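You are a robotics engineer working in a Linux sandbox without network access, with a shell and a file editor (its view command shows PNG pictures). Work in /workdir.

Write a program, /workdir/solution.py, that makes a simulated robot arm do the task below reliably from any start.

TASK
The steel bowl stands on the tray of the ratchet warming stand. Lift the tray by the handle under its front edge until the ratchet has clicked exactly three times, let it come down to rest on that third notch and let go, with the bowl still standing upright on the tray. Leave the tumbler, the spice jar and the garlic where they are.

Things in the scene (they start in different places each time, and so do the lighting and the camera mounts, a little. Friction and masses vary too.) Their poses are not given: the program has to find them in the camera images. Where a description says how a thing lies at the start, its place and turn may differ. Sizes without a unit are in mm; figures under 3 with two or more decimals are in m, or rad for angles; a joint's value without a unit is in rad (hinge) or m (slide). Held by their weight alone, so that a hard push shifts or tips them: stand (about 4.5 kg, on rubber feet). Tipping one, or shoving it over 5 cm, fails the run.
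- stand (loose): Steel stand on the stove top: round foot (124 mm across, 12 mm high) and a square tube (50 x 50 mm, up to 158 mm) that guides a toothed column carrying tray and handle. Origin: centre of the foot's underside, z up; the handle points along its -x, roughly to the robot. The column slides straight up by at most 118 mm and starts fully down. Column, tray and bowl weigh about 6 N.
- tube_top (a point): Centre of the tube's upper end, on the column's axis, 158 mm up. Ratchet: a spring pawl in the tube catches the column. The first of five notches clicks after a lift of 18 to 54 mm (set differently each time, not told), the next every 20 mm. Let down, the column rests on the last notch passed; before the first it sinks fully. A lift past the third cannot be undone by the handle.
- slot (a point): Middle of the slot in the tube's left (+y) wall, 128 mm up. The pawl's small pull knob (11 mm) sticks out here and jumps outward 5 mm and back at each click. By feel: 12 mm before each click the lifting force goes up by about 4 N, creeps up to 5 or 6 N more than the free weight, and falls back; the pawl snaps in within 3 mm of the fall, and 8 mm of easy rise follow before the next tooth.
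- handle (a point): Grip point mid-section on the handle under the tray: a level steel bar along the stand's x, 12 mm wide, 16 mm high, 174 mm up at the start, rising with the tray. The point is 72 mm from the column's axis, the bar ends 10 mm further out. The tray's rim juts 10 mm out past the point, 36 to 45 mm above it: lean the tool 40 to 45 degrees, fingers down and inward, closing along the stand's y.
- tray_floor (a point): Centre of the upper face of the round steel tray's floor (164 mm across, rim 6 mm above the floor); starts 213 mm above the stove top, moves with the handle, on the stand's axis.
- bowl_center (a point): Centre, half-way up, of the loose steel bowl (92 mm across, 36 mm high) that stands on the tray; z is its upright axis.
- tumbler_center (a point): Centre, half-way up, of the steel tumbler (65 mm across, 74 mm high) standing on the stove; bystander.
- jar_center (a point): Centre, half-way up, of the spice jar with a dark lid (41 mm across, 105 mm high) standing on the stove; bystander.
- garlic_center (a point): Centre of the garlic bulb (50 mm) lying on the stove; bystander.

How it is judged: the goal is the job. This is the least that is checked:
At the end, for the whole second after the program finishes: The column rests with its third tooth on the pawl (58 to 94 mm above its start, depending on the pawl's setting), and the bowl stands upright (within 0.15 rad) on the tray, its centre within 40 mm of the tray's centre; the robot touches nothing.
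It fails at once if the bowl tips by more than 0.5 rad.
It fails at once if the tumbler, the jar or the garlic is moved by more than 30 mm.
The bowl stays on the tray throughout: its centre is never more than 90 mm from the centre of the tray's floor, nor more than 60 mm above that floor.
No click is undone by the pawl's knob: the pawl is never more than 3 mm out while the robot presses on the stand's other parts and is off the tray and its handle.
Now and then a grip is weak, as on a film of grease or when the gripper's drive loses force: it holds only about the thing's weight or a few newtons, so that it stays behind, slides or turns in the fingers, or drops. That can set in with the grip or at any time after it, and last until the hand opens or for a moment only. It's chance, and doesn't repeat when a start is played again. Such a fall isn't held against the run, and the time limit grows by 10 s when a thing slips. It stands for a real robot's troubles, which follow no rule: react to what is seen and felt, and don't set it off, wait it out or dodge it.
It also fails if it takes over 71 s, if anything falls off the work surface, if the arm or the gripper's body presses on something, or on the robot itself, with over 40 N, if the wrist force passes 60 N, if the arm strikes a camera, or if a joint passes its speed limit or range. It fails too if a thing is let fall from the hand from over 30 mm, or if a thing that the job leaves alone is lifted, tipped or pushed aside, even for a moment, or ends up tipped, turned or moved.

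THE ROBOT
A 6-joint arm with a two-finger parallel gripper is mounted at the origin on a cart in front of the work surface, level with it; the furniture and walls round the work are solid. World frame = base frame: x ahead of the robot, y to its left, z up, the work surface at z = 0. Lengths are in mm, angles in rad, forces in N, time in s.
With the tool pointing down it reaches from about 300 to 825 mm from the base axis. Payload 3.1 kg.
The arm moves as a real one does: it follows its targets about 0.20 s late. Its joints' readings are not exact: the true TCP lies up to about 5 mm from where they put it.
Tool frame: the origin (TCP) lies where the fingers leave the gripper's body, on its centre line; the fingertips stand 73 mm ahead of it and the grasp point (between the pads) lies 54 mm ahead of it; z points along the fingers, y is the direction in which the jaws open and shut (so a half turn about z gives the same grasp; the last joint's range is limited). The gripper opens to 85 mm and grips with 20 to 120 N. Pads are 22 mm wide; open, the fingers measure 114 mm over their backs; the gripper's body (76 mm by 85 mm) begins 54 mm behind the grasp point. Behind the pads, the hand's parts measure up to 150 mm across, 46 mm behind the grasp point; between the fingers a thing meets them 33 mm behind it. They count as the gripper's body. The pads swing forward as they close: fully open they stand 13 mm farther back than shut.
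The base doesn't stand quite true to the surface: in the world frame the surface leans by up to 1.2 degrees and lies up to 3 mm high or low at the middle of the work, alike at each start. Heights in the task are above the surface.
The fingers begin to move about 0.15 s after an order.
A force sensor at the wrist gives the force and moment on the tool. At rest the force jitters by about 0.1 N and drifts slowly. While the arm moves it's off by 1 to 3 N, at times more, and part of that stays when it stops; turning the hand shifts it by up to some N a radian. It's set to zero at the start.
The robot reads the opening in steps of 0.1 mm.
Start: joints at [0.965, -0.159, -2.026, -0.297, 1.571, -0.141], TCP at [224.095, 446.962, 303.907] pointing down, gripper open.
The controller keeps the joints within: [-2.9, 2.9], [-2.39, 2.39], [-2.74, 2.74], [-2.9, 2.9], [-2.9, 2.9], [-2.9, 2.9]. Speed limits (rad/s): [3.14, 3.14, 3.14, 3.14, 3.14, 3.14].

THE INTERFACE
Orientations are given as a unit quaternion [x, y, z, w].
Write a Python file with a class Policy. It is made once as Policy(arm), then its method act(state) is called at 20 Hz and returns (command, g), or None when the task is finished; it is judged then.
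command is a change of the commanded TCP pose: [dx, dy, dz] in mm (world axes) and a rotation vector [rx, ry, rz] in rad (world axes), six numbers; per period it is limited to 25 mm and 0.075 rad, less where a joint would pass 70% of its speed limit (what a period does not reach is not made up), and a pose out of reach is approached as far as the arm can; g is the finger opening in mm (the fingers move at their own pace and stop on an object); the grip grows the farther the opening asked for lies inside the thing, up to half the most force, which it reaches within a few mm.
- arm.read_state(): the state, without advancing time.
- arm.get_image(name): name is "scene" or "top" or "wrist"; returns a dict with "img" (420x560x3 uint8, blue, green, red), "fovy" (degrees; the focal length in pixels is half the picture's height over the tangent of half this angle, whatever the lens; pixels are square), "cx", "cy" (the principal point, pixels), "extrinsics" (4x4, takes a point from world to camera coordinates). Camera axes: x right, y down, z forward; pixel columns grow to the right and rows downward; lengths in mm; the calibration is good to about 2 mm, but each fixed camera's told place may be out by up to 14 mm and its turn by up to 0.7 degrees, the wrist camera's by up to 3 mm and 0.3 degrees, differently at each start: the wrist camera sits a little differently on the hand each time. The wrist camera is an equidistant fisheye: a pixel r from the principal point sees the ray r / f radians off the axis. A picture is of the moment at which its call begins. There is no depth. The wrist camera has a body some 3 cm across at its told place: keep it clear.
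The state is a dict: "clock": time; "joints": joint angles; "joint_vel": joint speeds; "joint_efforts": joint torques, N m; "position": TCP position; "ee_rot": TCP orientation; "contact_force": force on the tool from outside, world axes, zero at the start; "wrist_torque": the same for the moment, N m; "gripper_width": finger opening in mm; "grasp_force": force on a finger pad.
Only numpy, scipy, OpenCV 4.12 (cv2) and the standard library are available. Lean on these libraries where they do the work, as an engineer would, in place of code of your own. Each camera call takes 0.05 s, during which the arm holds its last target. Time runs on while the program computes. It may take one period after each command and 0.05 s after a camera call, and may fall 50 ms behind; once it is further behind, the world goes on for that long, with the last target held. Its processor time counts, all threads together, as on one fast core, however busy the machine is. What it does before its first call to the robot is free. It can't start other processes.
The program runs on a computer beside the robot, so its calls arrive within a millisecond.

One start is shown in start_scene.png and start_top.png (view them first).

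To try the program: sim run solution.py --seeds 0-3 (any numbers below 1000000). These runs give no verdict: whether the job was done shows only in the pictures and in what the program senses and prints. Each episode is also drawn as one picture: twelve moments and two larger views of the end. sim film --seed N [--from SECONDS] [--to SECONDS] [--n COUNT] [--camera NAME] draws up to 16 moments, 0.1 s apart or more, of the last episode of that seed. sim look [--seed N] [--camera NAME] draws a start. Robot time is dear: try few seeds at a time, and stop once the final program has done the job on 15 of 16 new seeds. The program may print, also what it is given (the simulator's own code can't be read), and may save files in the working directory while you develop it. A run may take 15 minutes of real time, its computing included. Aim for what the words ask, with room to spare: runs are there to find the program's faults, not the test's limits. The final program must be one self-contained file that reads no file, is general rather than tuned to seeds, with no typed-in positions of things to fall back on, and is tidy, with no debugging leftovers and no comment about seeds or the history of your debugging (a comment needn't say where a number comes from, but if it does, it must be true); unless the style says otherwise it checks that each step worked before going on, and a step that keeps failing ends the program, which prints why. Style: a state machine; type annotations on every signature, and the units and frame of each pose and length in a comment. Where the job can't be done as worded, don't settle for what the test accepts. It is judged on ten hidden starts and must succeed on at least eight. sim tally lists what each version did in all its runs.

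View /workdir/start_scene.png

View /workdir/start_top.png

```bash
cd /workdir; ls -la; sim --help; sim run --help; nproc; python3 -V
```

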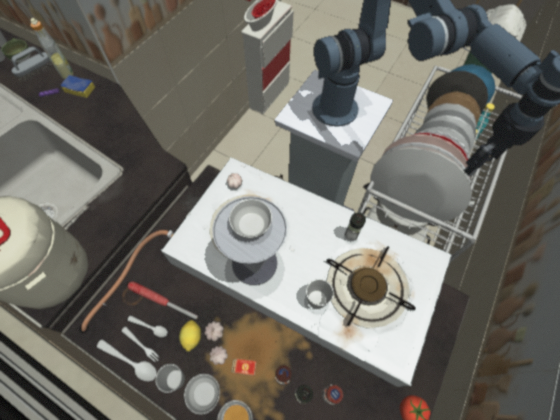

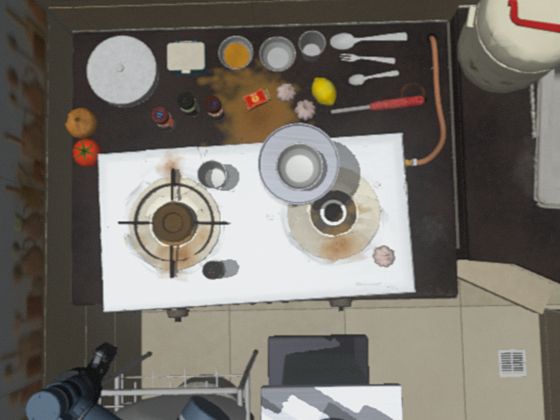

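```text
total 712
drwxr-xr-x  3 agent agent   4096 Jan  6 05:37 .
drwxr-xr-x 23 root  root    4096 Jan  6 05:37 ..
drwxr-xr-x  2 agent agent   4096 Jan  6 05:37 pics
-rw-r--r--  1 agent agent 359363 Jan  1  1970 start_scene.png
-rw-r--r--  1 agent agent 355562 Jan  1  1970 start_top.png
usage: sim [-h] {run,look,film,tally} ...

positional arguments:
  {run,look,film,tally}

options:
  -h, --help            show this help message and exit
usage: sim run [-h] [--seeds SEEDS] [--film] program

positional arguments:
  program

options:
  -h, --help     show this help message and exit
  --seeds SEEDS
  --film
4
Python 3.13.15
```

```bash
cd /workdir; sim look --help; sim film --help; for s in 1 2 3 4 5 6; do sim look --seed $s --camera top; sim look --seed $s --camera scene; done; sim look --seed 1 --camera wrist; ls pics; sim tally
```

```text
usage: sim look [-h] [--seed SEED] [--camera CAMERA]

options:
  -h, --help       show this help message and exit
  --seed SEED
  --camera CAMERA
usage: sim film [-h] [--seed SEED] [--from START] [--to STOP] [--n N]
                [--camera CAMERA]

options:
  -h, --help       show this help message and exit
  --seed SEED
  --from START
  --to STOP
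  --n N
  --camera CAMERA
picture: /workdir/pics/look_1.png
picture: /workdir/pics/look_2.png
picture: /workdir/pics/look_3.png
picture: /workdir/pics/look_4.png
picture: /workdir/pics/look_5.png
picture: /workdir/pics/look_6.png
picture: /workdir/pics/look_7.png
picture: /workdir/pics/look_8.png
picture: /workdir/pics/look_9.png
picture: /workdir/pics/look_10.png
picture: /workdir/pics/look_11.png
picture: /workdir/pics/look_12.png
picture: /workdir/pics/look_13.png
look_1.png
look_10.png
look_11.png
look_12.png
look_13.png
look_2.png
look_3.png
look_4.png
look_5.png
look_6.png
look_7.png
look_8.png
look_9.png
no runs yet
```

```bash
cd /workdir; python3 -c "
import cv2,numpy as np
im=[cv2.imread(f'pics/look_{i}.png') for i in range(1,14)]
print([i.shape for i in im])
t=im[0:12:2];s=im[1:12:2]
cv2.imwrite('t.png',np.vstack([np.hstack(t[:3]),np.hstack(t[3:])]))
cv2.imwrite('s.png',np.vstack([np.hstack(s[:3]),np.hstack(s[3:])]))
"
```

View /workdir/t.png

View /workdir/s.png

View /workdir/pics/look_13.png

```text
[(420, 560, 3), (420, 560, 3), (420, 560, 3), (420, 560, 3), (420, 560, 3), (420, 560, 3), (420, 560, 3), (420, 560, 3), (420, 560, 3), (420, 560, 3), (420, 560, 3), (420, 560, 3), (420, 560, 3)]
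```

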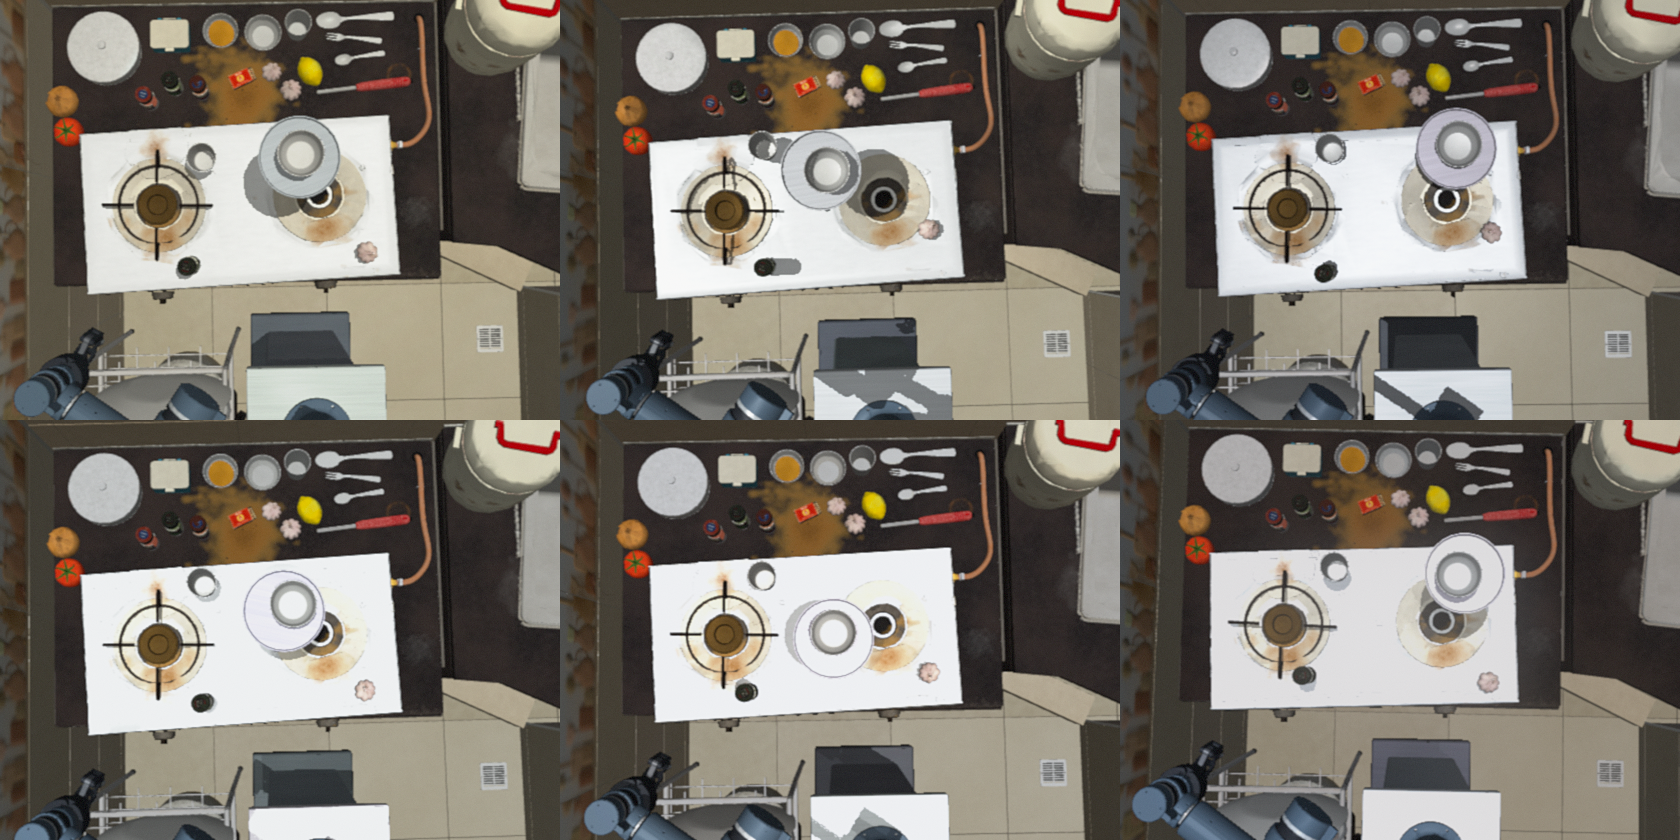

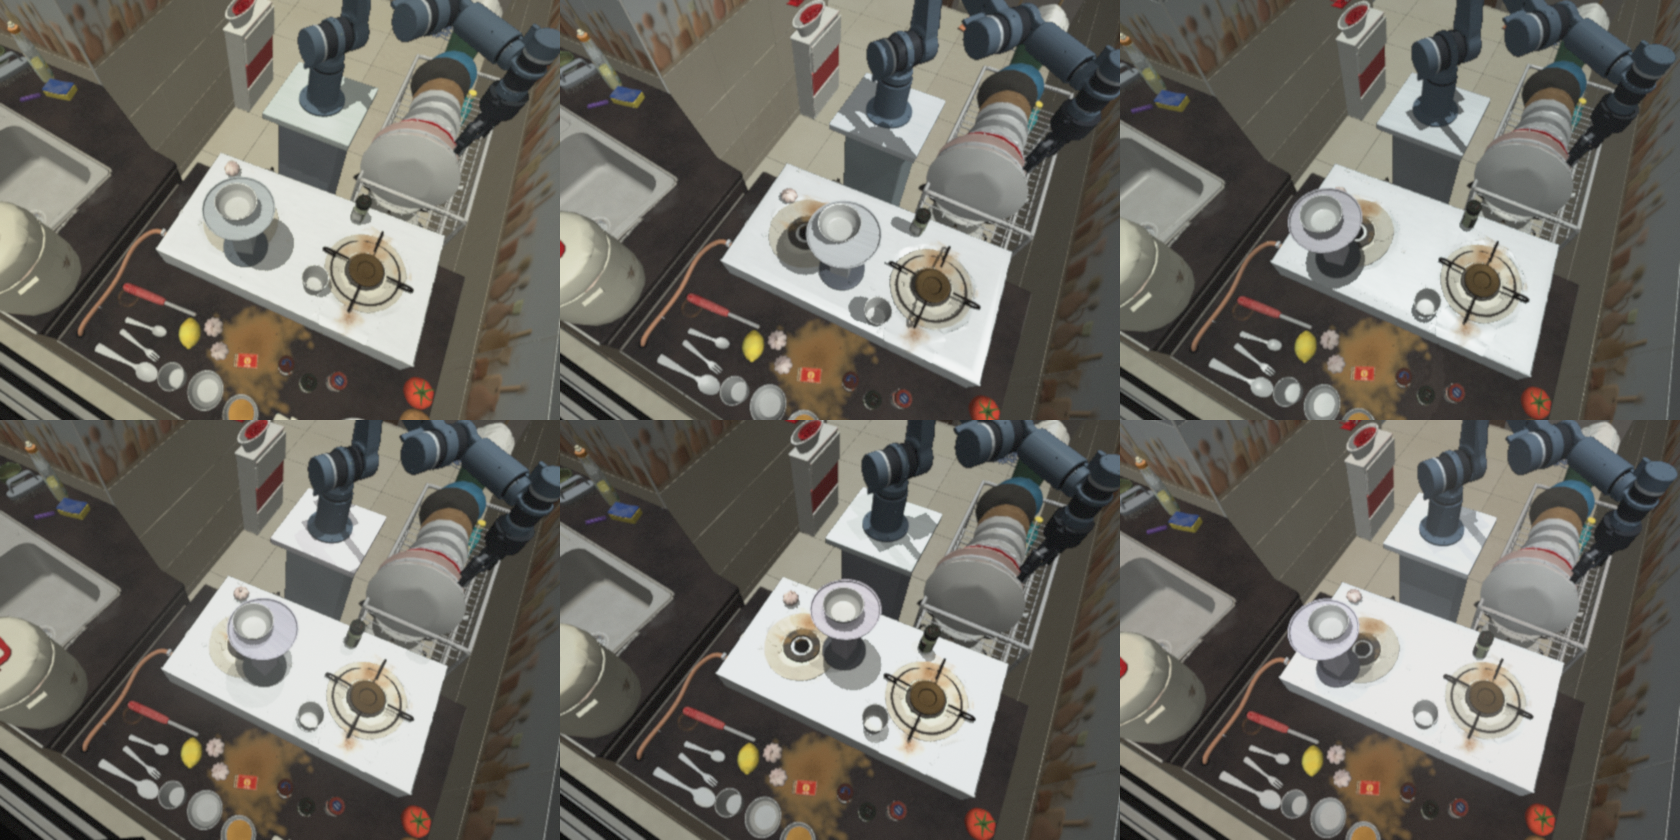

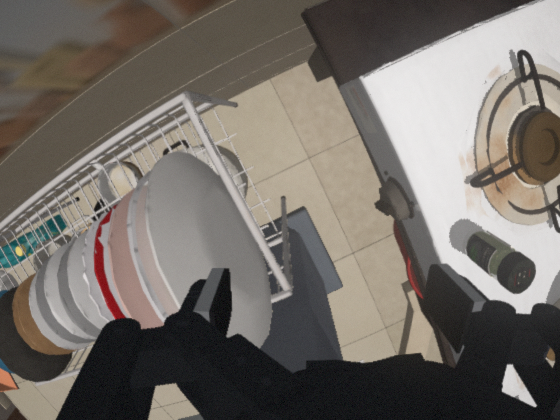

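```bash
cd /workdir; mkdir -p d; cat > probe0.py <<'E'
import numpy as np, pickle, time
from scipy.spatial.transform import Rotation as R
np.set_printoptions(precision=3,suppress=True)
class Policy:
    def __init__(s,arm): s.arm=arm
    def act(s,st):
        d={n:s.arm.get_image(n) for n in('top','scene','wrist')}
        d['st']=st
        pickle.dump(d,open('d/start_%d.pkl'%(abs(d['top']['extrinsics'][0][3])*1000),'wb'))
        print(st)
        for n in('top','scene','wrist'):
            print(n,{k:v for k,v in d[n].items() if k not in('img','extrinsics')}); print(np.linalg.inv(d[n]['extrinsics']))
        T=np.eye(4);T[:3,:3]=R.from_quat(st['ee_rot']).as_matrix();T[:3,3]=st['position']
        print(T);print(np.linalg.inv(T)@np.linalg.inv(d['wrist']['extrinsics']))
E
sim run probe0.py --seeds 4-5; ls d pics
```

```text
seed 4: ran (1.45 s)
  peaks (forces smoothed over 0.04 s; joint_speed as a share of its limit): {'wrist_N': 0.06, 'joint_speed': 0.0}
  printed:
    {'clock': 0.0, 'joints': array([ 0.967, -0.158, -2.033, -0.289,  1.574, -0.141]), 'joint_vel': array([ 0.   , -0.001, -0.   ,  0.   , -0.   ,  0.   ]), 'joint_efforts': array([ -0.072, -23.744,  18.246,  -4.461,  -0.043,  -0.02 ]), 'position': array([221.116, 445.24 , 298.652]), 'ee_rot': array([ 0.85 ,  0.526, -0.007,  0.001]), 'contact_force': array([0., 0., 0.]), 'wrist_torque': array([ 0.001, -0.002,  0.011]), 'grasp_force': 0.0, 'gripper_width': 85.40999999999998}
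    top {'fovy': 36.675433951732046, 'cx': 278.064482513541, 'cy': 208.61306971787957}
    [[  -0.038   -0.997    0.06   459.124]
     [  -0.999    0.038    0.002   81.672]
     [  -0.004   -0.059   -0.998 1448.968]
     [   0.       0.       0.       1.   ]]
    scene {'fovy': 62.11907433941426, 'cx': 276.67469113234137, 'cy': 212.05723209368327}
    [[ -0.492   0.756  -0.432 908.633]
     [  0.871   0.436  -0.229 280.696]
     [  0.015  -0.488  -0.873 910.302]
     [  0.      0.      0.      1.   ]]
    wrist {'fovy': 62.33712423319734, 'cx': 280.1676316579543, 'cy': 211.6358956494171}
    [[  0.895  -0.427  -0.129 231.017]
     [ -0.446  -0.86   -0.246 517.687]
     [ -0.006   0.278  -0.961 366.818]
     [  0.      0.      0.      1.   ]]
    [[  0.446   0.895  -0.011 221.116]
     [  0.895  -0.447  -0.01  445.24 ]
     [ -0.014  -0.005  -1.    298.652]
     [  0.      0.      0.      1.   ]]
    [[  0.     -0.964  -0.265  68.31 ]
     [  1.      0.     -0.001 -23.86 ]
     [  0.001  -0.265   0.964 -68.976]
     [  0.      0.      0.      1.   ]]
seed 5: ran (1.45 s)
  peaks (forces smoothed over 0.04 s; joint_speed as a share of its limit): {'wrist_N': 0.06, 'joint_speed': 0.0}
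  printed:
    {'clock': 0.0, 'joints': array([ 0.967, -0.158, -2.033, -0.289,  1.574, -0.141]), 'joint_vel': array([ 0., -0., -0., -0.,  0., -0.]), 'joint_efforts': array([ -0.069, -23.812,  18.209,  -4.444,  -0.053,   0.017]), 'position': array([221.116, 445.243, 298.659]), 'ee_rot': array([ 0.85 ,  0.526, -0.007,  0.001]), 'contact_force': array([0., 0., 0.]), 'wrist_torque': array([-0.011, -0.004, -0.001]), 'grasp_force': 0.0, 'gripper_width': 85.40999999999998}
    top {'fovy': 36.675433951732046, 'cx': 278.064482513541, 'cy': 208.61306971787957}
    [[  -0.025   -0.997    0.067  436.171]
     [  -1.       0.026    0.006   80.089]
     [  -0.007   -0.067   -0.998 1481.394]
     [   0.       0.       0.       1.   ]]
    scene {'fovy': 62.11907433941426, 'cx': 276.67469113234137, 'cy': 212.05723209368327}
    [[ -0.476   0.764  -0.436 908.702]
     [  0.879   0.414  -0.235 285.653]
     [  0.001  -0.495  -0.869 884.467]
     [  0.      0.      0.      1.   ]]
    wrist {'fovy': 62.33712423319734, 'cx': 280.1676316579543, 'cy': 211.6358956494171}
    [[  0.895  -0.427  -0.129 231.009]
     [ -0.446  -0.86   -0.246 517.689]
     [ -0.006   0.278  -0.961 366.816]
     [  0.      0.      0.      1.   ]]
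    [[  0.446   0.895  -0.011 221.116]
     [  0.895  -0.447  -0.01  445.243]
     [ -0.014  -0.005  -1.    298.659]
     [  0.      0.      0.      1.   ]]
    [[  0.     -0.964  -0.265  68.309]
     [  1.      0.     -0.001 -23.866]
     [  0.001  -0.265   0.964 -68.964]
     [  0.      0.      0.      1.   ]]
2 run
d:
start_101840.pkl
start_105550.pkl

pics:
look_1.png
look_10.png
look_11.png
look_12.png
look_13.png
look_2.png
look_3.png
look_4.png
look_5.png
look_6.png
look_7.png
look_8.png
look_9.png
```

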